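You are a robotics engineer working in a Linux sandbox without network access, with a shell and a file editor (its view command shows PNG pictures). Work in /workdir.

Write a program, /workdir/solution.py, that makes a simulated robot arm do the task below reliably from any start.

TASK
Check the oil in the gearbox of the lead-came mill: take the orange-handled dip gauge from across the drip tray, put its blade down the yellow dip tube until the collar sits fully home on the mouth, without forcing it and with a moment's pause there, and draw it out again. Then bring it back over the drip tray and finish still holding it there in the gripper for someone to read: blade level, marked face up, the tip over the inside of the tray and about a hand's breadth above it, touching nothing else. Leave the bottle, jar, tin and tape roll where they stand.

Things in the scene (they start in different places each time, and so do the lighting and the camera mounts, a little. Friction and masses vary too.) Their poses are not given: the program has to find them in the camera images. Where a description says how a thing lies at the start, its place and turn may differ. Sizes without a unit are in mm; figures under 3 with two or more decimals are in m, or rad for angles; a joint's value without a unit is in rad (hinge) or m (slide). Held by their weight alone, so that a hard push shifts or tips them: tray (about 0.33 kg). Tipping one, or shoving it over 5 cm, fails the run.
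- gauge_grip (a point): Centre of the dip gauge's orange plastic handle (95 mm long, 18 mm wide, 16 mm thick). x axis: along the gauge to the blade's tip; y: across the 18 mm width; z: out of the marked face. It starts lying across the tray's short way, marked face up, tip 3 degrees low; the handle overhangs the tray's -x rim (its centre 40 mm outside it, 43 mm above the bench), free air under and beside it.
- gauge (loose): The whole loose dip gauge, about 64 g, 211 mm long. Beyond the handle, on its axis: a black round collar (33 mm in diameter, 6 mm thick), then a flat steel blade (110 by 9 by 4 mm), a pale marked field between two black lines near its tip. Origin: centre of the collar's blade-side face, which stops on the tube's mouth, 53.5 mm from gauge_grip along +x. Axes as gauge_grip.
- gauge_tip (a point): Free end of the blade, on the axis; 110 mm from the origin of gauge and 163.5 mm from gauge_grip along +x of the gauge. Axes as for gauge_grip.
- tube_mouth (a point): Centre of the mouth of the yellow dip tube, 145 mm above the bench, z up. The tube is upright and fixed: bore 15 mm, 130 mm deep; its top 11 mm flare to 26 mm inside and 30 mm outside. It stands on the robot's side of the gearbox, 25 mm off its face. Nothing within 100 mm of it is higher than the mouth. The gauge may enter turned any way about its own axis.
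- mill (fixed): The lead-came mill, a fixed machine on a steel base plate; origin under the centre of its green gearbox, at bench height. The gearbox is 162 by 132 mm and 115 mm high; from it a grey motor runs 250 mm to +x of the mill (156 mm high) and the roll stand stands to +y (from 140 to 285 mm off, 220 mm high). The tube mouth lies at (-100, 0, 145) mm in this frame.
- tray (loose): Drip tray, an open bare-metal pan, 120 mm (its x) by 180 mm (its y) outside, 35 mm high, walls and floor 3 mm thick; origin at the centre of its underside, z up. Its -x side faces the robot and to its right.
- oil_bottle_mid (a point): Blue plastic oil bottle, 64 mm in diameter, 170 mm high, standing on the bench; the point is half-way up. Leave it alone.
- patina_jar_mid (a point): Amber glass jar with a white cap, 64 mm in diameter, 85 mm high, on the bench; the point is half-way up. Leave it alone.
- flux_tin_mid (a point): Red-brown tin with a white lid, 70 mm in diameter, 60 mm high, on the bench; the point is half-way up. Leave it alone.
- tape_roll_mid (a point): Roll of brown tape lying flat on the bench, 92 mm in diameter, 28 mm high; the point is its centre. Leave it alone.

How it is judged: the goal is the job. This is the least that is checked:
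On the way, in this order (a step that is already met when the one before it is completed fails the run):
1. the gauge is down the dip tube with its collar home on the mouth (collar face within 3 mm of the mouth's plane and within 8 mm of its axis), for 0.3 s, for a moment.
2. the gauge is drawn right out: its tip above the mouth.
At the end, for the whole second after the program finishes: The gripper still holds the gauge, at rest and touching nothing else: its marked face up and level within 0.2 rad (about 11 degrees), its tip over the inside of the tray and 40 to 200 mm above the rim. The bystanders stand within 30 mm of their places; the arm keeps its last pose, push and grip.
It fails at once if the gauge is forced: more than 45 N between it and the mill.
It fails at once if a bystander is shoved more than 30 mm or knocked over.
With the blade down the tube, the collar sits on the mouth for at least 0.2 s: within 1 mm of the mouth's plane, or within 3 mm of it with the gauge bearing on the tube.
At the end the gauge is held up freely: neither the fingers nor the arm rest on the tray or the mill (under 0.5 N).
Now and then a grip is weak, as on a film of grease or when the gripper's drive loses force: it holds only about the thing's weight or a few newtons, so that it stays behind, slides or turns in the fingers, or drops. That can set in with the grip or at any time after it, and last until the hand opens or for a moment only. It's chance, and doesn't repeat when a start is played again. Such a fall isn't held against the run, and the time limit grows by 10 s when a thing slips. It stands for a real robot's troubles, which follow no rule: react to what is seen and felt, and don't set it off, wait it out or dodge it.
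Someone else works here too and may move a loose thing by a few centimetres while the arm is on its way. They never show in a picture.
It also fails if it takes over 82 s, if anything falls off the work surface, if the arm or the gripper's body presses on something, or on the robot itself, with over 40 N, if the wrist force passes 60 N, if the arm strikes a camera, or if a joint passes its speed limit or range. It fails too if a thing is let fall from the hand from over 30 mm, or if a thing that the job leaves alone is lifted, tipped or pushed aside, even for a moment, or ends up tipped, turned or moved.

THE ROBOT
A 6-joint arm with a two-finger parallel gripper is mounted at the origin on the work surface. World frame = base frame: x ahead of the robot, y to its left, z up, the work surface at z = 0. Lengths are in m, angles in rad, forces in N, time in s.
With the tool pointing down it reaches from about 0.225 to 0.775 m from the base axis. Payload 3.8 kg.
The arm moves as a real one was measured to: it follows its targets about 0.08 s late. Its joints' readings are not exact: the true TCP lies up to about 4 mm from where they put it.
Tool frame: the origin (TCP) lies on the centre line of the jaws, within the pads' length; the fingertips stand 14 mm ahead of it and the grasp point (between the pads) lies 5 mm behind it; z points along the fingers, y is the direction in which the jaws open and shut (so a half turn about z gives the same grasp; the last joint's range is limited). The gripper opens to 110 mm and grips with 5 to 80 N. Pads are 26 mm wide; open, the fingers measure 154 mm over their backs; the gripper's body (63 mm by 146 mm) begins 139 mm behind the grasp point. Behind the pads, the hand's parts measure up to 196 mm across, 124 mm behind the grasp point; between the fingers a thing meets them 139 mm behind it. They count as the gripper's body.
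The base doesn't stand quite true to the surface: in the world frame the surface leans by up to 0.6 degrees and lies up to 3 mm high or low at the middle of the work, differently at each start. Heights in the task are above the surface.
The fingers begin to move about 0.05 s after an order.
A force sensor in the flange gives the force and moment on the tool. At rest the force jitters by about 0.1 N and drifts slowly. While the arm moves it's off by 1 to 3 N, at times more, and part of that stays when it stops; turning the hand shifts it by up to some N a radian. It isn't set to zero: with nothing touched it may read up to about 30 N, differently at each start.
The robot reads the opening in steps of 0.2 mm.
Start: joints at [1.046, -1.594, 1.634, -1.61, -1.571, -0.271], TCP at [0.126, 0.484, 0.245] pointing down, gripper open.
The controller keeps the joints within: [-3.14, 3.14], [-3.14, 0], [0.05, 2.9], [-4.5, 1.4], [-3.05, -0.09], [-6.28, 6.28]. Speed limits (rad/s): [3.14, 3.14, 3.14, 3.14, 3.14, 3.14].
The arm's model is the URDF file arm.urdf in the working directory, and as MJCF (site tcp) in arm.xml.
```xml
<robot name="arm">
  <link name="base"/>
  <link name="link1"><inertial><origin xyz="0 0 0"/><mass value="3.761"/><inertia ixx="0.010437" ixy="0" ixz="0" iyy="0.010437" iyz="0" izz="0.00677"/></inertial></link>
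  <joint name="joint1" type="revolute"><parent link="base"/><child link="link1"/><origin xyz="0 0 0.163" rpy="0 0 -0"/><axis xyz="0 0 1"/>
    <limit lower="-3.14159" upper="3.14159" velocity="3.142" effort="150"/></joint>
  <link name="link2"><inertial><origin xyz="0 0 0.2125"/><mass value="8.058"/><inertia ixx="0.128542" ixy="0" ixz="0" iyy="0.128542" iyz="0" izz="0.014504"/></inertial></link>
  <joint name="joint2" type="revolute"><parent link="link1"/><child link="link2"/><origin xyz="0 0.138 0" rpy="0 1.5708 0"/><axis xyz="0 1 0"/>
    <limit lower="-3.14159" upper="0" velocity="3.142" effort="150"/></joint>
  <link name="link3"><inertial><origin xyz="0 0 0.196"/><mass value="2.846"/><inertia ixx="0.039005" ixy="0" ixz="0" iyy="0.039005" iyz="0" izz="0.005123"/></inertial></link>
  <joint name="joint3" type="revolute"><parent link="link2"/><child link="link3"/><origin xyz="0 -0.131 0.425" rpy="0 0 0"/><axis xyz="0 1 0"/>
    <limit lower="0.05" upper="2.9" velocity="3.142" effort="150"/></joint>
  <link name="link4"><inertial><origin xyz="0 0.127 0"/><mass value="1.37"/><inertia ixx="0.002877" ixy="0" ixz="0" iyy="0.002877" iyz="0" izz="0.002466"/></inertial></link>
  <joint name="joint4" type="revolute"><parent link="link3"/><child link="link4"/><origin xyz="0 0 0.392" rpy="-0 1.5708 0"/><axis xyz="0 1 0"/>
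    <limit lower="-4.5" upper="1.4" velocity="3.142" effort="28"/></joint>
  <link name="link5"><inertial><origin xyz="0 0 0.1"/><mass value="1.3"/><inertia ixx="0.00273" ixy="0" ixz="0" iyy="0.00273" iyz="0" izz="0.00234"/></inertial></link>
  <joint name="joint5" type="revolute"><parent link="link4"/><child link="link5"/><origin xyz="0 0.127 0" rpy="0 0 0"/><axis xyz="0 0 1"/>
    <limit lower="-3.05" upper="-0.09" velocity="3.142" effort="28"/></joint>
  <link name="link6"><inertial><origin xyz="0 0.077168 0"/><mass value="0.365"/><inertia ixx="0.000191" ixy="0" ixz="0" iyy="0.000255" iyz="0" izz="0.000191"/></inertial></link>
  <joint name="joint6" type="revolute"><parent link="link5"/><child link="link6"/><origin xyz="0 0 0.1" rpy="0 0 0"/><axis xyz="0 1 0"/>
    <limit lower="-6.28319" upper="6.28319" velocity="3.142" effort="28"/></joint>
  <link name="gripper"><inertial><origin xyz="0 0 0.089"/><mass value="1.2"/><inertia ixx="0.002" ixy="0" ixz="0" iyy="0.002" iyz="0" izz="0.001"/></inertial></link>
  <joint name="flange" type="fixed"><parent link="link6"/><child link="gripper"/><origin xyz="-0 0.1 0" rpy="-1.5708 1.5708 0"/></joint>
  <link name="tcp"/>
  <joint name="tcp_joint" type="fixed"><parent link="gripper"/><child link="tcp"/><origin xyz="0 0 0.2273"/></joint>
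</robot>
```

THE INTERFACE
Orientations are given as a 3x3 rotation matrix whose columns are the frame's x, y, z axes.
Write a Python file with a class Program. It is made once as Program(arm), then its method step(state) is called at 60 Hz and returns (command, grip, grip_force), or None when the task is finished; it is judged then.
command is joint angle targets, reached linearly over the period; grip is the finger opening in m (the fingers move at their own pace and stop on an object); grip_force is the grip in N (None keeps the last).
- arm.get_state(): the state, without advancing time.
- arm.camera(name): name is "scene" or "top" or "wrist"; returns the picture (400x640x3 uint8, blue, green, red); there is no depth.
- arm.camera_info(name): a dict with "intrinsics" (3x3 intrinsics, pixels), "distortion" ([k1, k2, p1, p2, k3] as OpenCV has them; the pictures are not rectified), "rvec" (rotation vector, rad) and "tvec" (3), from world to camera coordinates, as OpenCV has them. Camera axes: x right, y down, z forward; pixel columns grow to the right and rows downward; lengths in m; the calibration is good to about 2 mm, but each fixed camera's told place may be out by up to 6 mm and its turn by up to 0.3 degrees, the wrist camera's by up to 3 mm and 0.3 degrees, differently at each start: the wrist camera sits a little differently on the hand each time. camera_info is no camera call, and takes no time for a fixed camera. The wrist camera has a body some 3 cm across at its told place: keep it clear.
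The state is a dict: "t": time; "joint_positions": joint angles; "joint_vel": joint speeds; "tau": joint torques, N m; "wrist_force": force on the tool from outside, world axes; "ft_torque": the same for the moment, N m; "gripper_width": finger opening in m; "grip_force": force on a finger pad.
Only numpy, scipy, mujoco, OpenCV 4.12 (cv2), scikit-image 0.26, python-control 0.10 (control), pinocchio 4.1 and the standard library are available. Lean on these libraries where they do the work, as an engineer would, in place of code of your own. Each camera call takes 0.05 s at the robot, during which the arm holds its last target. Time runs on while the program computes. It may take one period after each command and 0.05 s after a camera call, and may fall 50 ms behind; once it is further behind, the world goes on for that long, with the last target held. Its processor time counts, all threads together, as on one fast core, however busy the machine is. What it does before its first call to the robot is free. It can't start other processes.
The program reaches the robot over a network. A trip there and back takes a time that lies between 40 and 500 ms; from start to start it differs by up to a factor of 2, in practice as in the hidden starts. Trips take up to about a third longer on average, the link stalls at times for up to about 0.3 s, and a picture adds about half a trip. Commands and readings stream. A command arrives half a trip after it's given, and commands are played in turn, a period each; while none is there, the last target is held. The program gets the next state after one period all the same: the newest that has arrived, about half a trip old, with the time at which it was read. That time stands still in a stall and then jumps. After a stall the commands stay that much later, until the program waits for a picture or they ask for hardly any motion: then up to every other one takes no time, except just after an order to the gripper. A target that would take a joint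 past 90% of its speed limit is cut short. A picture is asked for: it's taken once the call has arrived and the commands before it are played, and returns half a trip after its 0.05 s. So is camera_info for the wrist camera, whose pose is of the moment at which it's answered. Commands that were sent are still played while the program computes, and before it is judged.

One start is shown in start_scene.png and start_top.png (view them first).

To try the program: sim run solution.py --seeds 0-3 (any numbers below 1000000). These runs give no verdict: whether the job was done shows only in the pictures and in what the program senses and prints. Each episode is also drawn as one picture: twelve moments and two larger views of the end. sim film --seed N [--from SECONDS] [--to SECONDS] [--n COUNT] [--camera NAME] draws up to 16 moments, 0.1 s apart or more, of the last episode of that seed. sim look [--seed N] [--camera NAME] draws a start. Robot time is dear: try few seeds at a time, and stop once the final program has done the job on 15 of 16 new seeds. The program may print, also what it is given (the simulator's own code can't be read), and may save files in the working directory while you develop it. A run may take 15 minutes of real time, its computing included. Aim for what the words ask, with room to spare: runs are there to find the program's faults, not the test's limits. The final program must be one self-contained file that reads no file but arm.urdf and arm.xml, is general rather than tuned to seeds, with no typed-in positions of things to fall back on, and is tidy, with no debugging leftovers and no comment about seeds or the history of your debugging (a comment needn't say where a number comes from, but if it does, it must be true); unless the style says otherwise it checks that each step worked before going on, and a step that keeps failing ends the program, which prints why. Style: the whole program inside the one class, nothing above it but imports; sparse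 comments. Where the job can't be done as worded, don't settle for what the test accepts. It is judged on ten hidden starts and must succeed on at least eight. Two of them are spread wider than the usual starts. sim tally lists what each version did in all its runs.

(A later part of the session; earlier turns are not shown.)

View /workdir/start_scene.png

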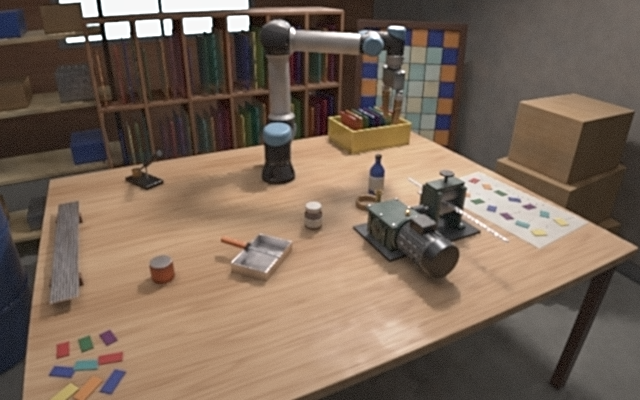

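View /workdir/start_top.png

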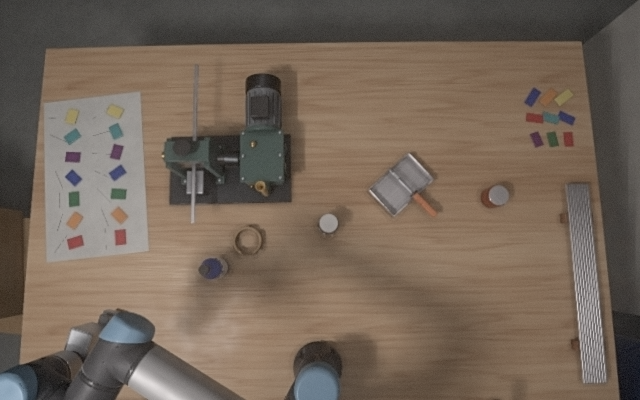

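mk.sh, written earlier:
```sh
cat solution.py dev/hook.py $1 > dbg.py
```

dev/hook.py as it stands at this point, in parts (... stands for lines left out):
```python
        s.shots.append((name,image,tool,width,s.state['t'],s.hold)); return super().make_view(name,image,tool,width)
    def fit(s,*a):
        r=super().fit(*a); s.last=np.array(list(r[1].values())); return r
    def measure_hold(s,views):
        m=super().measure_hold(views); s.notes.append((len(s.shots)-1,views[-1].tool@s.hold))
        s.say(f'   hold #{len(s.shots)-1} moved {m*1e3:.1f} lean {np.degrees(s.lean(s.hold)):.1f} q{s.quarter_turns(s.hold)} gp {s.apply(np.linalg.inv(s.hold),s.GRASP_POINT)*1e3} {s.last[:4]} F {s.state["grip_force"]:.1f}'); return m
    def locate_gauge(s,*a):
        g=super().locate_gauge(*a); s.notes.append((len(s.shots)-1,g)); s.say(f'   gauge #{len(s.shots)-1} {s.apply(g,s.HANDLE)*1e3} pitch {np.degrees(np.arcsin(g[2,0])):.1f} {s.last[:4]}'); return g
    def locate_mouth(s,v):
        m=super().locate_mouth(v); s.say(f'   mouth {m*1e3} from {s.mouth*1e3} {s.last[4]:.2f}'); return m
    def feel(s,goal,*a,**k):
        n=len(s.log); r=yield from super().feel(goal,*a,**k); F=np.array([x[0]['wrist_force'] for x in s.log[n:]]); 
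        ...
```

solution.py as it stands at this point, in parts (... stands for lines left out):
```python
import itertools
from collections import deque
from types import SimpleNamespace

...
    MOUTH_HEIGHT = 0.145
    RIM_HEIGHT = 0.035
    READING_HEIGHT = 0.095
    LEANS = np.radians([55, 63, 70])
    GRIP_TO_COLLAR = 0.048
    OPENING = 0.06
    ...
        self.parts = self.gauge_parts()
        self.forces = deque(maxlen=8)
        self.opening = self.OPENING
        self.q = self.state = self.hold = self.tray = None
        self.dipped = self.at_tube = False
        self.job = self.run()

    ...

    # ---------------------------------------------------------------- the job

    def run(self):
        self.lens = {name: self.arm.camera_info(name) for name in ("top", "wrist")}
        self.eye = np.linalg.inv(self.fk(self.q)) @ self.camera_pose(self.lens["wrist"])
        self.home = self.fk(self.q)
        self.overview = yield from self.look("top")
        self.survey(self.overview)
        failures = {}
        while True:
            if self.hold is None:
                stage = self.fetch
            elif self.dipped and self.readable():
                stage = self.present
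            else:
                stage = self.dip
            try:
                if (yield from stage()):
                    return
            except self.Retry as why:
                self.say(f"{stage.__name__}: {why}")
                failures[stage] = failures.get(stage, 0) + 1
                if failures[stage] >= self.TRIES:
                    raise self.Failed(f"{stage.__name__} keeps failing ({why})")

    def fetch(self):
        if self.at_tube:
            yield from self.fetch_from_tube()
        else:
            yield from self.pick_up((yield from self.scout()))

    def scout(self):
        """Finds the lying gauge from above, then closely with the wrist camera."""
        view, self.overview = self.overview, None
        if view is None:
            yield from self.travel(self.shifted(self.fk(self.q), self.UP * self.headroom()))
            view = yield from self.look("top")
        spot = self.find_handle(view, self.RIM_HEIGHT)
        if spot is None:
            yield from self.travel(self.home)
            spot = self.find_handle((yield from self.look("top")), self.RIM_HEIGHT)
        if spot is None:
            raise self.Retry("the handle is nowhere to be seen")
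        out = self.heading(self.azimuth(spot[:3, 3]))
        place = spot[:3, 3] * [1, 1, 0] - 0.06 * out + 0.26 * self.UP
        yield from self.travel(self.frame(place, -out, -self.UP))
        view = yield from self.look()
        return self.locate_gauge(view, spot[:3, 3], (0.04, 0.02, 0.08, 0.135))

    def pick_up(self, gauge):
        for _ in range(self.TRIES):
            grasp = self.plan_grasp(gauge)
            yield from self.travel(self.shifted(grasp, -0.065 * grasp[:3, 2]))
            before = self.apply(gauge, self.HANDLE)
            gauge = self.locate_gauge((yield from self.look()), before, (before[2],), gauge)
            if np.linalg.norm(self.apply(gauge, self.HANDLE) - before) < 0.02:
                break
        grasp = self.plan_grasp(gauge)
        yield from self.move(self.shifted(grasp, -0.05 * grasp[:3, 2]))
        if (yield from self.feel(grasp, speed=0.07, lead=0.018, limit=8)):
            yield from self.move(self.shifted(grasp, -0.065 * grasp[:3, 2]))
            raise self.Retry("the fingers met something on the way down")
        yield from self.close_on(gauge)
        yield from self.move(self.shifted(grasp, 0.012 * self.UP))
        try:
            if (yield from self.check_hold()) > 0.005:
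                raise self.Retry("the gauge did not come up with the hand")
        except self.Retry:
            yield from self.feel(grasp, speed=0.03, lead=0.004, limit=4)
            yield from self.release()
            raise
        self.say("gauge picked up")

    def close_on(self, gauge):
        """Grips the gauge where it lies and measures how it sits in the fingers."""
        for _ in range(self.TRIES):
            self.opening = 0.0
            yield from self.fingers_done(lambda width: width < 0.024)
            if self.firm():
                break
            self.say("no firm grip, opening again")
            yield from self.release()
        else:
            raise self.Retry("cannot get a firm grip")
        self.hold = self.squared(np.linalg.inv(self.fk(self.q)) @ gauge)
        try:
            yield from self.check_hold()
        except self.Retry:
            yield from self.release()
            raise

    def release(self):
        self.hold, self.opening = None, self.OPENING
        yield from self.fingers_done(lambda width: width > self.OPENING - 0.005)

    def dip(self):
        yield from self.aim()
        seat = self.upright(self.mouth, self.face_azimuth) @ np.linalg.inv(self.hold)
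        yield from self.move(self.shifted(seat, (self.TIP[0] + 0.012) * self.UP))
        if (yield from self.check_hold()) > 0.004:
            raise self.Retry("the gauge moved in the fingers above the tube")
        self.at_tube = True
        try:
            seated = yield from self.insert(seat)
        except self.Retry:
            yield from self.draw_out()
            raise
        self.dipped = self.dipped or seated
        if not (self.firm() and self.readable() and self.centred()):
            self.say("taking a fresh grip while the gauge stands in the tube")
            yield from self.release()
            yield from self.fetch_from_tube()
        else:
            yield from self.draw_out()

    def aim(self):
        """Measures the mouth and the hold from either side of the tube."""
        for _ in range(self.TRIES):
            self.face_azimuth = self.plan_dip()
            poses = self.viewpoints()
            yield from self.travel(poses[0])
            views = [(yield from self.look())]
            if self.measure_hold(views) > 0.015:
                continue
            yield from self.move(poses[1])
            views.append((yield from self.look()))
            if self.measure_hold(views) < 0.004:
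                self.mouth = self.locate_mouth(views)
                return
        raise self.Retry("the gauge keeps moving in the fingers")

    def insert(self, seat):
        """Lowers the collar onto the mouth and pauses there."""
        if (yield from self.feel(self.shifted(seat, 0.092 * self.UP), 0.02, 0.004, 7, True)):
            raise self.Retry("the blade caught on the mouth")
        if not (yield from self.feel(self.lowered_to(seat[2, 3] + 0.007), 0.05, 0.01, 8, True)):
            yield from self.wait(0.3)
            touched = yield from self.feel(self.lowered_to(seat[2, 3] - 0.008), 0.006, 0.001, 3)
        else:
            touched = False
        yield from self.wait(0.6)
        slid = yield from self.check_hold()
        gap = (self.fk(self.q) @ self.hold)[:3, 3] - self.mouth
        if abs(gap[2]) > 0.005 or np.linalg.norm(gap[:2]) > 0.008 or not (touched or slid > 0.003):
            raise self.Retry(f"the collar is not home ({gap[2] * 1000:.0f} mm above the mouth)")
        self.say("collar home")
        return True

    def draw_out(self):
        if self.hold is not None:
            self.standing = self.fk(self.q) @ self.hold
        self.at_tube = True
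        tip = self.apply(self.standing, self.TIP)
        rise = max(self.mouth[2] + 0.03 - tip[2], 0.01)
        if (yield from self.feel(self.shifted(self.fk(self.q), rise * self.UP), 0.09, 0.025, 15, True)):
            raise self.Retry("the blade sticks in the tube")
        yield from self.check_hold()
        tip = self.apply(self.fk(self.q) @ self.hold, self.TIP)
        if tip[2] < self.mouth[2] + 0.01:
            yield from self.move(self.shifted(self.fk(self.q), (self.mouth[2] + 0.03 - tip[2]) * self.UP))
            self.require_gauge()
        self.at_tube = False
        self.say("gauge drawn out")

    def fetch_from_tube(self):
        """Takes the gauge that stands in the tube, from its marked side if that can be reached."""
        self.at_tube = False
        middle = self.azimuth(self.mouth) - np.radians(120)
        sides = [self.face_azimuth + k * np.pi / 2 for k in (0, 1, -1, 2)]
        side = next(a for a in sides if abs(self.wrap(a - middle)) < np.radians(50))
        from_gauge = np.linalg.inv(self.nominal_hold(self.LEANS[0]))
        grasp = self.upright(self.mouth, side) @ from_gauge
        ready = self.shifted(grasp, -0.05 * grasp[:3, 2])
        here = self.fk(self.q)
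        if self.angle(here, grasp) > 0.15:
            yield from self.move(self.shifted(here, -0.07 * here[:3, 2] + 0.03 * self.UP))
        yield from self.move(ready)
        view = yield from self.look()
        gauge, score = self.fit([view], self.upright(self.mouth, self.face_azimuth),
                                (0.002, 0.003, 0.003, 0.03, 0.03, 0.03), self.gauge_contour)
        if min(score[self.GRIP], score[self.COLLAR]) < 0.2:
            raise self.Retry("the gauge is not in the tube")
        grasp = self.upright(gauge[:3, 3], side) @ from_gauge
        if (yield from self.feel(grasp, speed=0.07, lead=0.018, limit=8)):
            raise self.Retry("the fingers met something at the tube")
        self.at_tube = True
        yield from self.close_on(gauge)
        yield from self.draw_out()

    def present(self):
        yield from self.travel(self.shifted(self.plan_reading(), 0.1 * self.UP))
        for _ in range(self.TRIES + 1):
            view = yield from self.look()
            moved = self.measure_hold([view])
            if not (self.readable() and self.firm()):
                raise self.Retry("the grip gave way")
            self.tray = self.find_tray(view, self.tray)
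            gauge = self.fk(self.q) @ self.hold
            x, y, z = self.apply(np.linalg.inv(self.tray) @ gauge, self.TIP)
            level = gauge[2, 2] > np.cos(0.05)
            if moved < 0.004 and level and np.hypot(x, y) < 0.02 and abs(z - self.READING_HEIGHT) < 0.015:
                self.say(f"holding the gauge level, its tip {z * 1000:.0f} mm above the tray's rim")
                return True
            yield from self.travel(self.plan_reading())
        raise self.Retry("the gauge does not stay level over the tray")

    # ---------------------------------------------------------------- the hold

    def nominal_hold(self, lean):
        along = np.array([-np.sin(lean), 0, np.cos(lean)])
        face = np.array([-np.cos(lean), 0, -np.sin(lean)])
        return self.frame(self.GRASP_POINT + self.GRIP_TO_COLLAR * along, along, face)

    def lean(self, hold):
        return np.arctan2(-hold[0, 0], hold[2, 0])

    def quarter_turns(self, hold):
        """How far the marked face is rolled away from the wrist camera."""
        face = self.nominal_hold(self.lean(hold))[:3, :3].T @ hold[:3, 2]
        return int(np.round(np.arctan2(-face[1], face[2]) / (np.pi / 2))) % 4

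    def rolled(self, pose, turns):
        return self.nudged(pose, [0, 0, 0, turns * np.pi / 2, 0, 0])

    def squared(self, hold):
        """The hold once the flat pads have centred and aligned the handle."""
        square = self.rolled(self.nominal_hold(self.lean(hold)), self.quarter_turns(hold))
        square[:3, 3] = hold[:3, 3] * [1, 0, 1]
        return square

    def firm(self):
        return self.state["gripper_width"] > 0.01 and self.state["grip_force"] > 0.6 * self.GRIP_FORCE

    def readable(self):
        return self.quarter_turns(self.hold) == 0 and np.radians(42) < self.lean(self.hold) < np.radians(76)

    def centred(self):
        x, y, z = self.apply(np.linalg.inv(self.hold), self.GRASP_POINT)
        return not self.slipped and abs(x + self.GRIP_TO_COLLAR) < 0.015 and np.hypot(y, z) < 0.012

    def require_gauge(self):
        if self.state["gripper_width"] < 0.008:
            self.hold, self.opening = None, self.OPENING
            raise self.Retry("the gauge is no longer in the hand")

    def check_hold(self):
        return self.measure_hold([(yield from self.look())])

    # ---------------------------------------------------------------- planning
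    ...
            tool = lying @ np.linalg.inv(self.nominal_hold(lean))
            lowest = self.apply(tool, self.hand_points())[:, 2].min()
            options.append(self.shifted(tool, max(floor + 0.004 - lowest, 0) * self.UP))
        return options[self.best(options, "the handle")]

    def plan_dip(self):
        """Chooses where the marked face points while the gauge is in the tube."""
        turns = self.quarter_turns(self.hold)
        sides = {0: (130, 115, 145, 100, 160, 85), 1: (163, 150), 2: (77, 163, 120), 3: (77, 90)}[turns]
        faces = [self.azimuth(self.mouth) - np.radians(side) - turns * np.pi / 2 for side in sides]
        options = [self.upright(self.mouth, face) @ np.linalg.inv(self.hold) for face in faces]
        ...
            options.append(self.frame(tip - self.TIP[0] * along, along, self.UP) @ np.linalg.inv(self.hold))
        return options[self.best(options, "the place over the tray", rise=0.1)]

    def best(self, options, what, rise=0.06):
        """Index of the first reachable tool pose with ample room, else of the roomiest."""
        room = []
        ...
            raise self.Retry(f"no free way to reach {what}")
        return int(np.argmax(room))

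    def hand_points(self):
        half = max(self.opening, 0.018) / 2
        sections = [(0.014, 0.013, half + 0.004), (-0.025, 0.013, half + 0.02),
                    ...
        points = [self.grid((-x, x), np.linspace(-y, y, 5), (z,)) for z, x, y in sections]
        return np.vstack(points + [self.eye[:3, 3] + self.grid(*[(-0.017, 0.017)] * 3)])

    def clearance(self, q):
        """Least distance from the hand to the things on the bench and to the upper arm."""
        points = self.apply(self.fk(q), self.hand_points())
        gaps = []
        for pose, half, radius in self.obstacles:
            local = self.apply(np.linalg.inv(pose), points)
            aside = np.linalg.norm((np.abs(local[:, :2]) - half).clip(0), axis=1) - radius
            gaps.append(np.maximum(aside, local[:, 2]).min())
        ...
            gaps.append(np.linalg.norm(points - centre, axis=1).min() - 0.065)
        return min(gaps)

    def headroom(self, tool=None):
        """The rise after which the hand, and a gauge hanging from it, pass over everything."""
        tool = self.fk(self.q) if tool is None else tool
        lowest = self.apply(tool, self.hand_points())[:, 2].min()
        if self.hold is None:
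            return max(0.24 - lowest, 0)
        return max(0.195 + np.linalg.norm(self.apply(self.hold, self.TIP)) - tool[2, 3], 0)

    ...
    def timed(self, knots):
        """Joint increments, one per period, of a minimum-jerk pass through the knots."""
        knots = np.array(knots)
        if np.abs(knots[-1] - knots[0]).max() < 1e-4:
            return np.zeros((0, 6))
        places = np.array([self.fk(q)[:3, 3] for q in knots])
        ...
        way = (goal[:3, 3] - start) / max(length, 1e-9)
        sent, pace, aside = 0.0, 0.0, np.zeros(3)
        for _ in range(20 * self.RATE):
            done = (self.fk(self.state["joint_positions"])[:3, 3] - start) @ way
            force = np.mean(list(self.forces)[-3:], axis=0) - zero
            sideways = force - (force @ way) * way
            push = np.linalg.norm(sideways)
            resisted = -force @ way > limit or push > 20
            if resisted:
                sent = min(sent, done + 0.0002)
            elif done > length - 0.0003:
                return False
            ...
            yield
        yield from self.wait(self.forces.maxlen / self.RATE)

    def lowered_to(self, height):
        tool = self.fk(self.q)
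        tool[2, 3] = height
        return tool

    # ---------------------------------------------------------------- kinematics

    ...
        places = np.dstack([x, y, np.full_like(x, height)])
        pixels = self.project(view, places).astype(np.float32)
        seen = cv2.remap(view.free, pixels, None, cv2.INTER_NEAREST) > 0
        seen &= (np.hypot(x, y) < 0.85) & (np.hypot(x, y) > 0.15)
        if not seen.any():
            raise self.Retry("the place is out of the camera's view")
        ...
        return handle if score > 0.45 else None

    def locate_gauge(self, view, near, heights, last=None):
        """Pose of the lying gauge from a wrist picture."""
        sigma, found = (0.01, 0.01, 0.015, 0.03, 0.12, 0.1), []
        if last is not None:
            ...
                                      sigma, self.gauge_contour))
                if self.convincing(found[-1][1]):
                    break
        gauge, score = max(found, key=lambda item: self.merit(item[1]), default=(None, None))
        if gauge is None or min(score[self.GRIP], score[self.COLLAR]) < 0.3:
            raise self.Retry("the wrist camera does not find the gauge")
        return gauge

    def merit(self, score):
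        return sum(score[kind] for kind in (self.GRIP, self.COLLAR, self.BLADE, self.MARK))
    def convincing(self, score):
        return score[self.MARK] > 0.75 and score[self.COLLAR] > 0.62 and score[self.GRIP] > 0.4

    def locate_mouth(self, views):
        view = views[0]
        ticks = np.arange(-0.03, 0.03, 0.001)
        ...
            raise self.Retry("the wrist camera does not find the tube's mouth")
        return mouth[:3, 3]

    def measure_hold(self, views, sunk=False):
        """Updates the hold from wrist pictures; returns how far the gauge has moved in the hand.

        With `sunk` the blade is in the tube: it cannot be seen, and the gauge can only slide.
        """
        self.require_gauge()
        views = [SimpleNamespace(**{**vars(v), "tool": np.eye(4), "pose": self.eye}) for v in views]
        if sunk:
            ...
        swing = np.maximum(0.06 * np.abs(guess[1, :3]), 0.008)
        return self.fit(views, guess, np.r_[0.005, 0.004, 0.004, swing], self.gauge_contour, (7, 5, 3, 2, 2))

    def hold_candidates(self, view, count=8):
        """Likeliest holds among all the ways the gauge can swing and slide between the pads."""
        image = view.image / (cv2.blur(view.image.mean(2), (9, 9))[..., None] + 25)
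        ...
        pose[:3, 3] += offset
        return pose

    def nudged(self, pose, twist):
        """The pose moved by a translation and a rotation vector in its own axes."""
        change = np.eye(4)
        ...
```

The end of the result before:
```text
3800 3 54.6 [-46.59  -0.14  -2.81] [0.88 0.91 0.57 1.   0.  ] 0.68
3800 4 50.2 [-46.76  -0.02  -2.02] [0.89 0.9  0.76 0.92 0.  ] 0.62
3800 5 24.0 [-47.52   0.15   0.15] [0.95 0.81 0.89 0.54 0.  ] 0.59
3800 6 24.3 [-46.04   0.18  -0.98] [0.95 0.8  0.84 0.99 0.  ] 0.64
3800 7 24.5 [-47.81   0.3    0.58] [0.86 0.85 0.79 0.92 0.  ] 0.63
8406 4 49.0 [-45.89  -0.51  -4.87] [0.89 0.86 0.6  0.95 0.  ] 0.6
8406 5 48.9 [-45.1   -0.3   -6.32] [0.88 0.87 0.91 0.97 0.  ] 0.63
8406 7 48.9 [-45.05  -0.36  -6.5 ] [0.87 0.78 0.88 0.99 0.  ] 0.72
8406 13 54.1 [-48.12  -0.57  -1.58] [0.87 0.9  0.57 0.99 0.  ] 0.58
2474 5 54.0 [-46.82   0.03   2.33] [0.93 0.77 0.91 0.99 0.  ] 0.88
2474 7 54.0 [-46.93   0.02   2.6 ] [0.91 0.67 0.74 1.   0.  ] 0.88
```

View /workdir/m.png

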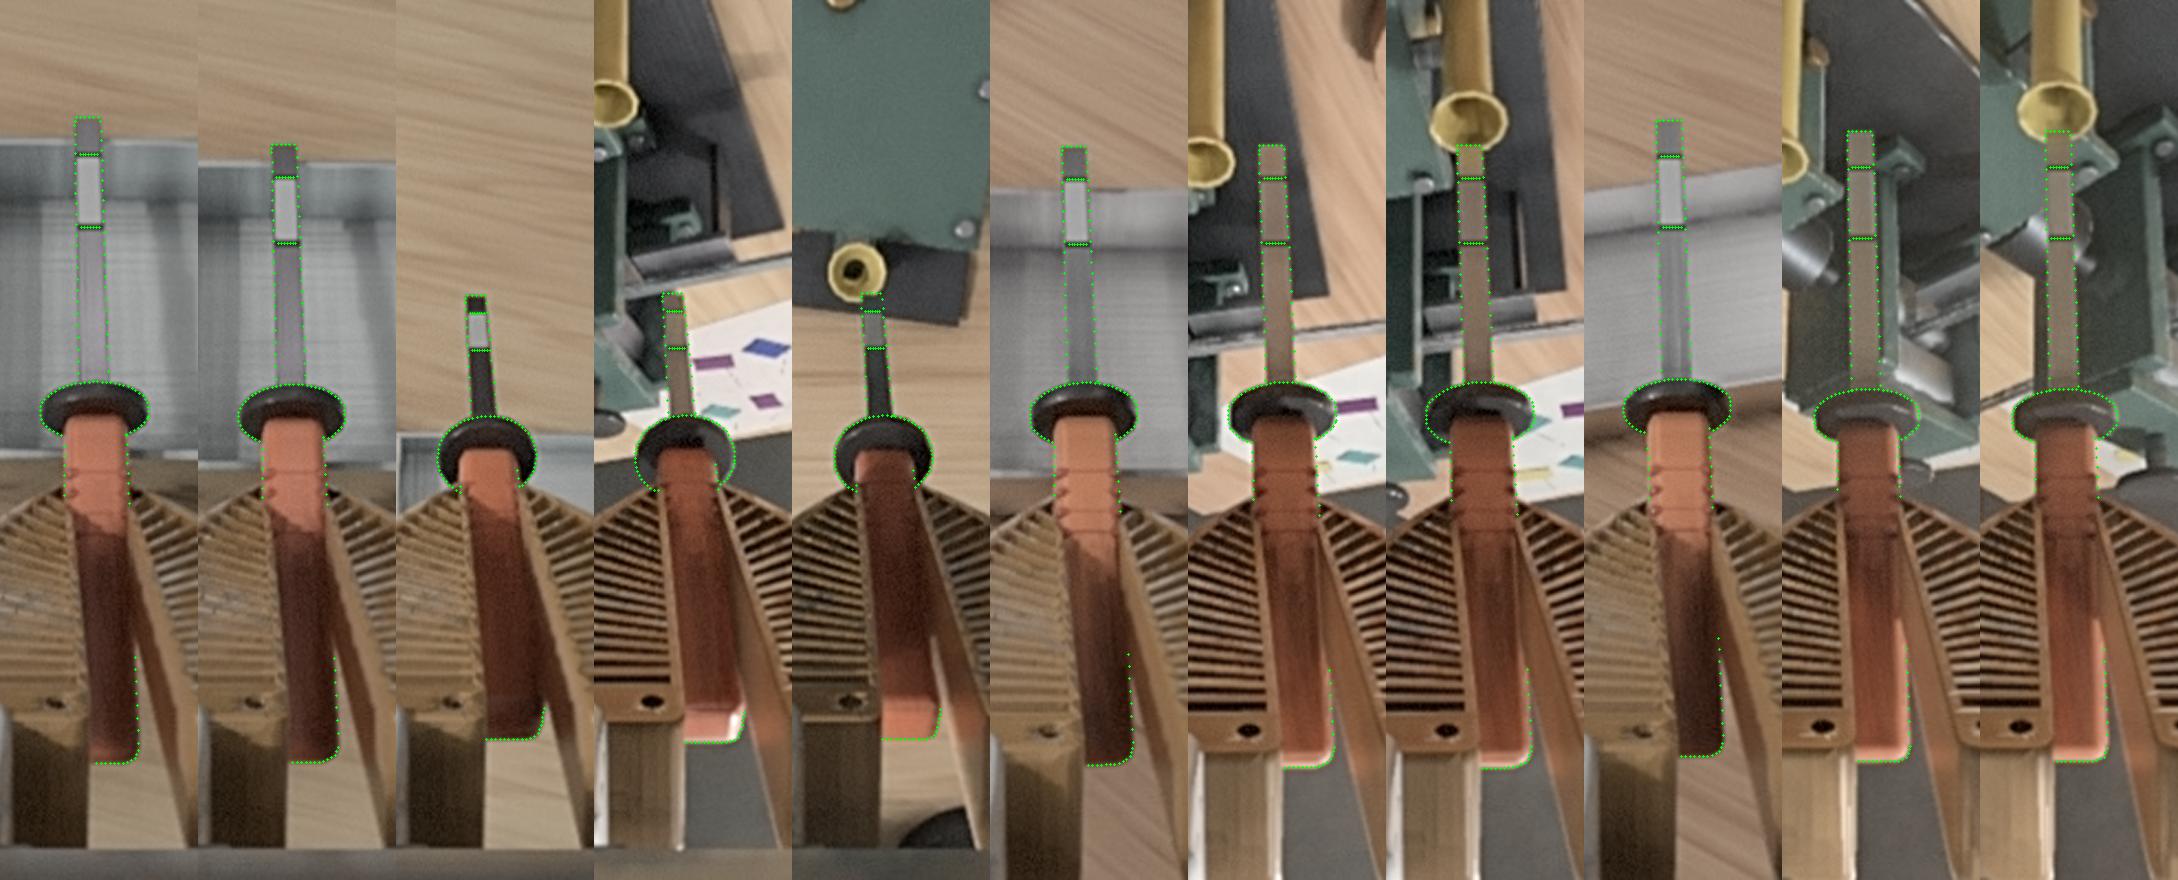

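```bash
cd /workdir; python - <<'E'
s=open('solution.py').read()
def rep(a,b):
    global s
    assert s.count(a)==1,(a,s.count(a)); s=s.replace(a,b)
a=s.index("    def run(self)"); b=s.index("    # ---------------------------------------------------------------- the hold")
s=s[:a]+'''    def run(self):
        self.lens = {name: self.arm.camera_info(name) for name in ("top", "wrist")}
        self.home = self.fk(self.q)
        self.eye = np.linalg.inv(self.home) @ self.camera_pose(self.lens["wrist"])
        self.overview = yield from self.look("top")
        self.survey(self.overview)
        attempts = Counter()
        while True:
            stage = self.next_stage()
            attempts[stage] += 1
            if attempts[stage] > self.TRIES + 1:
                raise self.Failed(f"'{stage.__name__}' has not worked in {attempts[stage] - 1} tries")
            try:
                if (yield from stage()):
                    return
            except self.Retry as why:
                self.say(f"{stage.__name__}: {why}")

    def next_stage(self):
        if self.hold is None:
            if self.at_tube:
                return self.take_from_tube
            return self.scout if self.lying is None else self.pick_up
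        if self.at_tube:
            return self.draw_out
        # A poor hold is renewed with the gauge standing in the tube, time permitting.
        late = self.state["t"] > self.LAST_DIP
        return self.present if self.dipped and self.readable() and (late or self.trusted()) else self.dip

    def scout(self):
        """Finds the lying gauge from above, then closely with the wrist camera."""
        yield from self.release()
        view, self.overview = self.overview or (yield from self.look("top")), None
        spot = self.find_handle(view, self.RIM_HEIGHT)
        if spot is not None:
            out = self.heading(self.azimuth(spot[:3, 3]))
            reach = np.clip(spot[:3, 3] @ out - 0.06, 0.28, 0.65)
            yield from self.travel(self.frame(reach * out + 0.285 * self.UP, -out, -self.UP))
            self.lying = self.locate_gauge((yield from self.look()), spot[:3, 3], (0.04, 0.02, 0.08, 0.135))
        if self.lying is None:
            yield from self.travel(self.home)
            raise self.Retry("the gauge is not to be seen, moving the arm out of the picture")

    def pick_up(self):
        yield from self.approach()
        grasp = self.fk(self.q)
        gauge, self.lying = self.lying, None
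        yield from self.close_on(gauge)
        yield from self.move(self.shifted(grasp, 0.012 * self.UP))
        try:
            yield from self.check_hold()
            if self.slipped or not self.firm():
                raise self.Retry("the gauge did not come up with the hand")
        except self.Retry:
            if self.hold is not None:
                yield from self.feel(grasp, speed=0.03, lead=0.004, limit=4)
            yield from self.release()
            self.lying = gauge
            raise
        self.say("gauge picked up")

    def approach(self):
        """Brings the open fingers around the handle, looking again in case it has been moved."""
        gauge, self.lying = self.lying, None
        for _ in range(self.TRIES):
            yield from self.travel(self.backed(self.plan_grasp(gauge), 0.065))
            gauge, moved = yield from self.look_again(gauge)
            if moved > 0.02:
                continue
            grasp = self.plan_grasp(gauge)
            yield from self.move(self.backed(grasp, 0.05))
            if (yield from self.feel(grasp, speed=0.07, lead=0.018, limit=8)):
                self.say("the fingers met something on the way down")
                continue
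            gauge, moved = yield from self.look_again(gauge)
            if moved < 0.007:
                self.lying = gauge
                return
            yield from self.move(self.backed(grasp, 0.065))
        raise self.Retry("cannot get the fingers around the handle")

    def look_again(self, last):
        before = self.apply(last, self.HANDLE)
        gauge = self.locate_gauge((yield from self.look()), before, (before[2],), last)
        if gauge is None:
            raise self.Retry("the gauge is not where it was")
        return gauge, np.linalg.norm(self.apply(gauge, self.HANDLE) - before)

    def close_on(self, gauge):
        """Grips the gauge where it is and measures how it sits in the fingers."""
        for _ in range(self.TRIES):
            self.opening = 0.0
            yield from self.fingers_done(lambda width: width < 0.024)
            if self.firm():
                break
            self.say("no firm grip, opening again")
            yield from self.release()
        else:
            raise self.Retry("cannot get a firm grip")
        # The pads centre and align the handle; their opening tells which faces they are on.
        hold = np.linalg.inv(self.fk(self.q)) @ gauge
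        edge_on = self.state["gripper_width"] < 0.015
        turns = (3 if self.quarter_turns(hold) == 3 else 1) if edge_on else 0
        self.hold = self.rolled(self.nominal_hold(self.lean(hold)), turns)
        self.hold[:3, 3] = hold[:3, 3] * [1, 0, 1]
        try:
            score = yield from self.check_hold(self.at_tube)
        except self.Retry:
            yield from self.release()
            raise
        face_down = self.quarter_turns(hold) == 2 if self.at_tube else score[self.MARK] < 0.4
        if face_down and not edge_on:
            self.hold = self.rolled(self.hold, 2)
        # The handle is known to be midway between the pads, which corrects the camera's place.
        self.eye[1, 3] -= self.hold[1, 3]
        self.hold[1, 3], self.slipped = 0, False

    def release(self):
        self.hold, self.opening = None, self.OPENING
        if self.state["gripper_width"] < self.OPENING - 0.005:
            yield from self.fingers_done(lambda width: width > self.OPENING - 0.005)

    def dip(self):
        yield from self.sight_mouth()
        self.at_tube = True
        yield from self.line_up()
        yield from self.insert()
        self.dipped = True
        self.say("collar home")
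        if not (self.readable() and self.trusted()):
            self.say("taking a fresh grip while the gauge stands in the tube")
            yield from self.release()

    def sight_mouth(self):
        """Measures the mouth from either side, the hand turned as it will be for the dip."""
        for _ in range(self.TRIES):
            self.face_azimuth, planned = self.plan_dip(), self.hold
            left, right = self.viewpoints()
            yield from self.travel(left)
            views = [(yield from self.look())]
            self.measure_hold(views[0])
            if self.angle(planned, self.hold) < 0.15:
                rise = self.mouth[2] + 0.03 - self.apply(left @ self.hold, self.TIP)[2]
                yield from self.move(self.shifted(left, max(rise, 0) * self.UP))
                yield from self.move(self.shifted(right, max(rise, 0) * self.UP))
                views.append((yield from self.look()))
                self.measure_hold(views[1])
                self.mouth = self.locate_mouth(views)
                return
        raise self.Retry("the gauge keeps turning in the fingers")

    def seat(self):
        return self.upright(self.mouth, self.face_azimuth) @ np.linalg.inv(self.hold)

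    def line_up(self):
        for _ in range(self.TRIES):
            yield from self.move(self.shifted(self.seat(), (self.TIP[0] + 0.014) * self.UP))
            yield from self.check_hold()
            blade = self.apply(self.fk(self.q) @ self.hold, [self.TIP, np.zeros(3)])
            if np.linalg.norm((blade - self.mouth)[:, :2], axis=1).max() < 0.0025:
                return
        raise self.Retry("the blade does not stay over the mouth")

    def insert(self):
        """Lowers the collar onto the mouth, pauses there and checks that it is home."""
        home = self.seat()[2, 3]
        if (yield from self.lower_to(home + 0.09, speed=0.025, lead=0.005, limit=7, give=True)):
            raise self.Retry("the blade caught on the mouth")
        yield from self.lower_to(home + 0.007, speed=0.05, lead=0.01, limit=8, give=True)
        touched = yield from self.lower_to(home - 0.008, speed=0.008, lead=0.0012, limit=4)
        yield from self.wait(0.7)
        yield from self.check_hold(sunk=True)
        gap = (self.fk(self.q) @ self.hold)[:3, 3] - self.mouth
        if abs(gap[2]) > 0.005 or np.hypot(*gap[:2]) > 0.008 or not (touched or self.slipped):
            raise self.Retry(f"the collar is not home ({gap[2] * 1000:.0f} mm above the mouth)")

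    def draw_out(self):
        """Lifts far enough to clear the mouth even if the handle slides through the fingers."""
        tool = self.fk(self.q)
        rise = self.mouth[2] + 0.065 - self.apply(tool @ self.hold, self.TIP)[2]
        goal = self.shifted(tool, max(rise, 0.005) * self.UP)
        if (yield from self.feel(goal, speed=0.1, lead=0.03, limit=15, give=True)):
            raise self.Retry("the blade sticks in the tube")
        yield from self.check_hold()
        if self.apply(self.fk(self.q) @ self.hold, self.TIP)[2] < self.mouth[2] + 0.01:
            raise self.Retry("the tip is not yet clear of the mouth")
        self.at_tube = False
        self.say("gauge drawn out")

    def take_from_tube(self):
        """Takes the gauge that stands in the tube, from its marked side if that can be reached."""
        yield from self.release()
        from_gauge = np.linalg.inv(self.nominal_hold(self.LEANS[0]))
        sides = [self.face_azimuth + turns * np.pi / 2 for turns in (0, 1, -1, 2)]
        grasps = [self.upright(self.mouth, side) @ from_gauge for side in sides]
        choice = self.best(grasps, "the gauge in the tube", rise=0.15, ample=0.01)
        yield from self.travel(self.backed(grasps[choice], 0.045))
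        view = yield from self.look()
        standing = self.upright(self.mouth, self.face_azimuth)
        gauge, score = self.best_fit(self.fit(
            [view], self.nudged(standing, [slide, 0, 0, 0, 0, 0]),
            (0.003, 0.003, 0.003, 0.05, 0.02, 0.02), self.sunk_contour) for slide in (0, -0.004, 0.004))
        if min(score[self.GRIP], score[self.COLLAR]) < 0.35:
            self.at_tube = False
            raise self.Retry("the gauge is not in the tube")
        grasp = self.upright(gauge[:3, 3], sides[choice]) @ from_gauge
        if (yield from self.feel(grasp, speed=0.07, lead=0.018, limit=8)):
            raise self.Retry("the fingers met something at the tube")
        yield from self.close_on(gauge)
        self.dipped = self.dipped or abs(gauge[2, 3] - self.mouth[2]) < 0.004

    def present(self):
        self.slipped = False
        yield from self.travel(self.shifted(self.plan_reading(), 0.1 * self.UP))
        for _ in range(self.TRIES):
            view, before = (yield from self.look()), self.hold
            self.measure_hold(view)
            if self.next_stage() != self.present:
                raise self.Retry("the grip gave way")
            self.tray = self.find_tray(view, self.tray)
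            gauge = self.fk(self.q) @ self.hold
            x, y, z = self.apply(np.linalg.inv(self.tray) @ gauge, self.TIP)
            steady = self.angle(before, self.hold) < 0.03 and gauge[2, 2] > np.cos(0.05)
            if steady and np.hypot(x, y) < 0.02 and abs(z - self.READING_HEIGHT) < 0.015:
                self.say(f"holding the gauge level, its tip {z * 1000:.0f} mm above the tray's rim")
                return True
            yield from self.travel(self.plan_reading())
        raise self.Retry("the gauge does not stay level over the tray")

'''+s[b:]
a=s.index("    def squared("); b=s.index("    def firm(")
s=s[:a]+s[b:]
rep('''    def centred(self):
        x, y, z = self.apply(np.linalg.inv(self.hold), self.GRASP_POINT)
        return not self.slipped and abs(x + self.GRIP_TO_COLLAR) < 0.015 and np.hypot(y, z) < 0.012
''','''    def trusted(self):
        x, y, z = self.apply(np.linalg.inv(self.hold), self.GRASP_POINT)
        centred = abs(x + self.GRIP_TO_COLLAR) < 0.015 and np.hypot(y, z) < 0.012
        return centred and self.firm() and not self.slipped
''')
rep('''        if self.state["gripper_width"] < 0.008:
            self.hold, self.opening = None, self.OPENING
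''','''        if self.hold is not None and self.state["gripper_width"] < 0.008:
            self.hold = None
''')
rep('''    def check_hold(self):
        return self.measure_hold([(yield from self.look())])''','''    def check_hold(self, sunk=False):
        return self.measure_hold((yield from self.look()), sunk)''')
a=s.index("    def measure_hold("); b=s.index("    def hold_candidates(")
s=s[:a]+'''    def measure_hold(self, view, sunk=False):
        """Updates the hold from a wrist picture, noting any slip; returns the fit's score.

        With `sunk` the blade is in the tube: it cannot be seen, and the gauge can only slide.
        """
        self.require_gauge()
        view = SimpleNamespace(**{**vars(view), "tool": np.eye(4), "pose": self.eye})
        if sunk:
            found = [self.fit([view], self.nudged(self.hold, [slide, 0, 0, 0, 0, 0]),
                              (0.005, 0.001, 0.001, 0.002, 0.002, 0.002), self.sunk_contour, (5, 3, 2, 2))
                     for slide in (0, -0.005, 0.005, -0.01, -0.016)]
        else:
            found = [self.fit_hold(view, self.hold)]
            if not self.convincing(found[0][1]):
                found += [self.fit_hold(view, guess) for guess in self.hold_candidates(view)]
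        hold, score = self.best_fit(found)
        if self.merit(score) < (0.8 if sunk else 1.2):
            raise self.Retry("the wrist camera does not make out the gauge in the hand")
        ends = np.array([self.TIP, self.HANDLE])
        moved = np.linalg.norm(self.apply(hold, ends) - self.apply(self.hold, ends), axis=1).max()
        self.hold, self.slipped = hold, self.slipped or moved > 0.0045
        return score

    def fit_hold(self, view, guess):
        swing = np.maximum(0.06 * np.abs(guess[1, :3]), 0.008)
        return self.fit([view], guess, np.r_[0.005, 0.004, 0.004, swing], self.gauge_contour, (7, 5, 3, 2, 2))

'''+s[b:]
rep('''        gauge, score = max(found, key=lambda item: self.merit(item[1]), default=(None, None))
        if gauge is None or min(score[self.GRIP], score[self.COLLAR]) < 0.3:
            raise self.Retry("the wrist camera does not find the gauge")
        return gauge
''','''        if not found:
            return None
        gauge, score = self.best_fit(found)
        return gauge if min(score[self.GRIP], score[self.COLLAR]) > 0.35 else None

    def best_fit(self, found):
        return max(found, key=lambda item: self.merit(item[1]))
''')
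rep('"""Pose of the lying gauge from a wrist picture."""','"""Pose of the lying gauge from a wrist picture, or None."""')
rep("from collections import deque","from collections import Counter, deque")
rep("self.hold = self.tray = None\n        self.dipped = self.at_tube = False","self.hold = self.lying = None\n        self.dipped = self.at_tube = self.slipped = False")
rep("    TRIES = 4\n","    TRIES = 4\n    LAST_DIP = 66.0\n")
rep("np.radians([55, 63, 70])","np.radians([55, 63, 70, 78])")
rep("return options[self.best(options, \"the handle\")]","""tube = (self.shifted(np.eye(4), self.mouth), 0, 0.015)
        return options[self.best(options, "the handle", beside=[tube])]""")
rep("1: (163, 150), 2: (77, 163, 120), 3: (77, 90)}","1: (80, 95, 110), 2: (80, 95, 160), 3: (165, 180, 150)}")
a=s.index("    def best(self"); b=s.index("    def hand_points(")
s=s[:a]+'''    def best(self, options, what, rise=0.06, ample=0.02, beside=()):
        """Index of the first tool pose that can be reached and left with room, else of the roomiest."""
        room = []
        for tool in options:
            way = [self.solve(pose) for pose in (tool, self.backed(tool, 0.065), self.shifted(tool, rise * self.UP))]
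            room.append(min(-1 if q is None else self.clearance(q, beside) for q in way))
            if room[-1] > ample:
                break
        if max(room) < 0:
            raise self.Retry(f"no free way to reach {what}")
        return int(np.argmax(room))

'''+s[b:]
rep("def clearance(self, q):","def clearance(self, q, beside=()):")
rep("in self.obstacles:\n","in [*self.obstacles, *beside]:\n")
rep("max(0.24 - lowest, 0)","max(0.27 - lowest, 0)")
rep("""    def headroom(self, tool=None):""","""    def headroom(self, tool):""")
rep("""        tool = self.fk(self.q) if tool is None else tool
        lowest = self.apply(tool, self.hand_points())[:, 2].min()
        if self.hold is None:
            return max(0.27 - lowest, 0)""","""        if self.hold is None:
            return max(0.27 - self.apply(tool, self.hand_points())[:, 2].min(), 0)""")
rep("""            done = (self.fk""","""            self.require_gauge()
            done = (self.fk""")
rep("done + 0.0002","done + 0.0004")
rep("""    def lowered_to(self, height):
        tool = self.fk(self.q)
        tool[2, 3] = height
        return tool
""","""    def lower_to(self, height, **how):
        goal = self.fk(self.q)
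        goal[2, 3] = height
        return (yield from self.feel(goal, **how))
""")
rep("""    def nudged(""","""    def backed(self, tool, distance):
        return self.shifted(tool, -distance * tool[:3, 2])

    def nudged(""")
rep("(np.hypot(x, y) < 0.85)","(np.hypot(x, y) < 0.95)")
rep("if np.abs(knots[-1] - knots[0]).max() < 1e-4:","if np.abs(knots[-1] - knots[0]).max() < 1e-6:")
rep("""                yield from self.move(self.shifted(left, max(rise, 0) * self.UP))
                yield from self.move(self.shifted(right, max(rise, 0) * self.UP))
""","""                if rise > 0.01:
                    left, right = (self.shifted(pose, rise * self.UP) for pose in (left, right))
                    yield from self.move(left)
                yield from self.move(right)
""")
open('solution.py','w').write(s)
s=open('dev/hook.py').read()
rep("""    def measure_hold(s,views):
        m=super().measure_hold(views); s.notes.append((len(s.shots)-1,views[-1].tool@s.hold))""","""    def measure_hold(s,view,sunk=False):
        h=s.hold; m=super().measure_hold(view,sunk); s.notes.append((len(s.shots)-1,view.tool@s.hold)); mv=np.linalg.norm(s.apply(h,s.TIP)-s.apply(s.hold,s.TIP)); s.last=np.array(list(m.values()))""")
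rep("{m*1e3:.1f} lean","{mv*1e3:.1f} lean")
rep("g=super().locate_gauge(*a); ","g=super().locate_gauge(*a)\n        if g is None: return s.say('   no gauge')\n        ")
rep("    def locate_mouth","    def best_fit(s,f):\n        r=super().best_fit(f); s.last=np.array(list(r[1].values())); return r\n    def locate_mouth")
open('dev/hook.py','w').write(s)
E
sh mk.sh; sim run dbg.py --seeds 6-9
```

```text
seed 6: ran (32.92 s, 0.84 s of it while the program computed)
  peaks (forces smoothed over 0.04 s; joint_speed as a share of its limit): {'wrist_N': 9.03, 'joint_speed': 0.65}
  printed:
    tag 8583
      3.4 s     gauge #1 [ 560.37 -209.41   44.25] pitch -2.6 [0.71 0.75 0.34 1.  ]
      5.7 s     gauge #2 [ 562.63 -208.64   45.7 ] pitch -3.1 [0.79 0.89 0.42 1.  ]
      7.5 s     feel False left [-0.  0.  0.] maxF [1.16 0.9  1.33]
      8.0 s     gauge #3 [ 562.47 -209.18   46.75] pitch -3.3 [0.64 0.92 0.48 1.  ]
      8.9 s     hold #4 moved 2.7 lean 54.7 q0 gp [-47.44   2.48  -1.77] [0.6  0.93 0.41 0.99] F 30.0
      9.8 s     hold #5 moved 1.5 lean 55.0 q0 gp [-48.41   0.09   0.4 ] [0.75 0.92 0.4  1.  ] F 30.0
      9.8 s  gauge picked up
     13.1 s     hold #6 moved 1.9 lean 54.9 q0 gp [-47.52   0.47  -1.68] [0.9  0.89 0.9  0.96] F 30.0
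     14.2 s     hold #7 moved 0.1 lean 54.7 q0 gp [-47.44   0.43  -2.06] [0.86 0.9  0.92 0.95] F 30.0
     14.2 s     mouth [473.88 210.43 145.18] from [475.49 206.95 145.  ] 0.92
     15.2 s     hold #8 moved 0.3 lean 54.6 q0 gp [-47.42   0.44  -1.98] [0.87 0.84 0.83 0.95] F 30.0
     17.4 s     feel False left [-0. -0.  0.] maxF [0.74 0.7  0.98]
     19.9 s     feel False left [-0. -0.  0.] maxF [0.65 0.95 1.37]
     21.6 s     feel True left [-0.    0.    9.67] maxF [0.68 0.54 5.02]
     22.8 s     hold #9 moved 0.9 lean 54.7 q0 gp [-47.43   0.29  -2.82] [0.81 0.73 0.   0.  ] F 30.0
     22.8 s  collar home
     26.1 s     feel False left [-0.  0. -0.] maxF [1.46 1.01 4.75]
     26.6 s     hold #10 moved 0.2 lean 55.1 q0 gp [-47.5    0.45  -1.61] [0.93 0.82 0.86 0.97] F 30.0
     26.6 s  gauge drawn out
     30.2 s     hold #11 moved 1.8 lean 54.9 q0 gp [-48.05   0.27  -0.43] [0.84 0.95 0.48 0.96] F 30.0
     31.3 s     hold #12 moved 0.2 lean 55.1 q0 gp [-48.12   0.27  -0.14] [0.84 0.92 0.37 0.97] F 30.0
     31.3 s  holding the gauge level, its tip 95 mm above the tray's rim
seed 7: ran (33.55 s, 0.72 s of it while the program computed)
  peaks (forces smoothed over 0.04 s; joint_speed as a share of its limit): {'wrist_N': 8.01, 'joint_speed': 0.65}
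  printed:
    tag 4543
      3.4 s     gauge #1 [ 441.72 -325.76   30.83] pitch 0.3 [0.79 0.89 0.65 0.97]
      6.3 s     gauge #2 [ 445.35 -324.86   39.56] pitch -1.9 [0.78 0.92 0.74 0.91]
      8.1 s     feel False left [-0.  0.  0.] maxF [0.79 1.2  1.68]
      8.5 s     gauge #3 [ 444.12 -325.54   42.47] pitch -2.3 [0.83 0.93 0.72 0.99]
      9.4 s     hold #4 moved 1.5 lean 54.9 q0 gp [-47.24   1.29  -1.38] [0.75 0.93 0.71 0.99] F 30.0
     10.2 s     hold #5 moved 0.3 lean 54.7 q0 gp [-46.97   0.01  -1.97] [0.77 0.94 0.75 1.  ] F 30.0
     10.2 s  gauge picked up
     14.4 s     hold #6 moved 1.6 lean 54.4 q0 gp [-46.09  -0.32  -4.15] [0.82 0.87 0.86 0.94] F 30.0
     15.4 s     hold #7 moved 0.2 lean 54.2 q0 gp [-46.03  -0.39  -4.49] [0.89 0.71 0.67 0.97] F 30.0
     15.4 s     mouth [515.82 165.71 145.64] from [513.61 151.28 145.  ] 0.96
     16.5 s     hold #8 moved 0.2 lean 54.1 q0 gp [-46.01  -0.46  -4.67] [0.84 0.72 0.81 0.98] F 30.0
     18.4 s     feel False left [-0. -0.  0.] maxF [0.72 0.76 0.94]
     20.8 s     feel False left [-0. -0.  0.] maxF [1.09 0.82 1.08]
     22.2 s     feel True left [-0.    0.    8.55] maxF [0.72 0.45 4.99]
     23.4 s     hold #9 moved 1.0 lean 54.1 q0 gp [-46.08  -0.52  -5.64] [0.88 0.62 0.   0.  ] F 30.0
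     23.4 s  collar home
     26.7 s     feel False left [-0.  0. -0.] maxF [1.18 0.85 5.12]
     27.2 s     hold #10 moved 0.7 lean 54.4 q0 gp [-46.08  -0.35  -4.12] [0.86 0.8  0.88 0.95] F 30.0
     27.2 s  gauge drawn out
     31.0 s     hold #11 moved 1.1 lean 54.6 q0 gp [-46.62   0.03  -2.64] [0.93 0.91 0.79 0.98] F 30.0
     32.1 s     hold #12 moved 0.1 lean 54.5 q0 gp [-46.57  -0.01  -2.68] [0.9  0.85 0.81 0.97] F 30.0
     32.1 s  holding the gauge level, its tip 95 mm above the tray's rim
seed 8: ran (36.03 s, 0.62 s of it while the program computed)
  peaks (forces smoothed over 0.04 s; joint_speed as a share of its limit): {'wrist_N': 13.98, 'joint_speed': 0.65}
  printed:
    tag 297
      3.7 s     gauge #1 [ 473.18 -382.63   40.13] pitch -2.6 [0.67 0.72 0.48 0.99]
      6.3 s     gauge #2 [ 475.94 -381.79   42.28] pitch -2.8 [0.72 0.96 0.63 0.98]
      8.2 s     feel False left [-0.  0.  0.] maxF [1.38 0.69 1.81]
      8.8 s     gauge #3 [ 475.28 -381.92   44.05] pitch -3.1 [0.75 0.9  0.65 1.  ]
      9.8 s     hold #4 moved 1.6 lean 54.7 q0 gp [-47.29   1.01  -1.84] [0.71 0.91 0.69 1.  ] F 30.0
     10.7 s     hold #5 moved 0.1 lean 54.6 q0 gp [-47.28  -0.17  -1.84] [0.7  0.91 0.63 1.  ] F 30.0
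     10.7 s  gauge picked up
     14.7 s     hold #6 moved 0.6 lean 54.6 q0 gp [-47.11  -0.21  -2.34] [0.94 0.72 0.92 0.96] F 30.0
     15.8 s     hold #7 moved 0.1 lean 54.5 q0 gp [-47.13  -0.24  -2.56] [0.94 0.85 0.82 0.96] F 30.0
     15.8 s     mouth [563.02 103.   141.86] from [561.81  99.32 145.  ] 0.91
     16.9 s     hold #8 moved 0.2 lean 54.5 q0 gp [-47.13  -0.21  -2.46] [0.87 0.81 0.89 0.99] F 30.0
     19.7 s     feel False left [-0.  0.  0.] maxF [0.53 1.14 1.1 ]
     22.6 s     feel False left [-0. -0.  0.] maxF [0.64 0.87 1.02]
     24.3 s     feel True left [-0.    0.    8.92] maxF [0.82 0.48 4.59]
     25.6 s     hold #9 moved 0.6 lean 54.5 q0 gp [-47.    -0.16  -3.02] [0.83 0.79 0.   0.  ] F 30.0
     25.6 s  collar home
     29.0 s     feel False left [-0.  0. -0.] maxF [1.32 1.08 4.9 ]
     29.5 s     hold #10 moved 0.8 lean 55.0 q0 gp [-47.06  -0.18  -2.31] [0.9  0.84 0.92 0.97] F 30.0
     29.5 s  gauge drawn out
     33.4 s     hold #11 moved 1.2 lean 54.9 q0 gp [-47.29  -0.11  -1.56] [0.77 0.9  0.56 1.  ] F 30.0
     34.5 s     hold #12 moved 0.1 lean 54.8 q0 gp [-47.31  -0.14  -1.7 ] [0.8  0.8  0.62 0.98] F 30.0
     34.5 s  holding the gauge level, its tip 95 mm above the tray's rim
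seed 9: ran (34.64 s, 0.92 s of it while the program computed)
  peaks (forces smoothed over 0.04 s; joint_speed as a share of its limit): {'wrist_N': 7.82, 'joint_speed': 0.65}
  printed:
    tag 8501
      3.6 s     gauge #1 [ 471.81 -404.09   34.84] pitch -1.1 [0.68 0.78 0.6  0.96]
      6.2 s     gauge #2 [ 476.45 -401.85   44.34] pitch -2.9 [0.83 0.88 0.58 0.99]
      8.1 s     feel False left [-0.  0.  0.] maxF [1.34 1.27 1.42]
      8.6 s     gauge #3 [ 476.22 -402.32   45.42] pitch -3.0 [0.82 0.83 0.55 1.  ]
      9.6 s     hold #4 moved 3.0 lean 54.9 q0 gp [-47.79   3.01  -0.83] [0.59 0.84 0.56 0.99] F 30.0
     10.4 s     hold #5 moved 0.1 lean 54.8 q0 gp [-47.79   0.03  -0.9 ] [0.91 0.87 0.6  1.  ] F 30.0
     10.4 s  gauge picked up
     14.8 s     hold #6 moved 1.2 lean 54.7 q0 gp [-47.15   0.36  -2.35] [0.84 0.7  0.9  0.95] F 30.0
     15.8 s     hold #7 moved 0.3 lean 54.4 q0 gp [-47.15   0.25  -2.87] [0.79 0.76 0.66 0.98] F 30.0
     15.8 s     mouth [593.42  73.63 139.36] from [597.1   69.15 145.  ] 0.91
     16.9 s     hold #8 moved 0.2 lean 54.5 q0 gp [-47.12   0.29  -2.58] [0.84 0.75 0.73 0.99] F 30.0
     19.0 s     feel False left [-0. -0.  0.] maxF [0.57 0.74 0.69]
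     21.6 s     feel False left [-0.  0.  0.] maxF [0.61 0.61 1.14]
     23.0 s     feel True left [-0.    0.    9.64] maxF [1.08 0.36 5.43]
     24.2 s     hold #9 moved 1.0 lean 54.5 q0 gp [-47.21   0.35  -3.52] [0.89 0.76 0.   0.  ] F 30.0
     24.2 s  collar home
     27.6 s     feel False left [-0.  0. -0.] maxF [1.23 0.81 4.57]
     28.1 s     hold #10 moved 0.1 lean 55.0 q0 gp [-47.15   0.31  -2.41] [0.81 0.84 0.88 0.98] F 30.0
     28.1 s  gauge drawn out
     31.9 s     hold #11 moved 1.2 lean 55.0 q0 gp [-47.59   0.12  -1.09] [0.88 0.95 0.52 0.99] F 30.0
     33.2 s     hold #12 moved 0.1 lean 55.0 q0 gp [-47.62   0.09  -1.14] [0.89 0.83 0.55 0.98] F 30.0
     33.2 s  holding the gauge level, its tip 95 mm above the tray's rim
seed 6 drawn, picture: /workdir/pics/film_11_6.png
seed 7 drawn, picture: /workdir/pics/film_11_7.png
seed 8 drawn, picture: /workdir/pics/film_11_8.png
seed 9 drawn, picture: /workdir/pics/film_11_9.png
4 run
```

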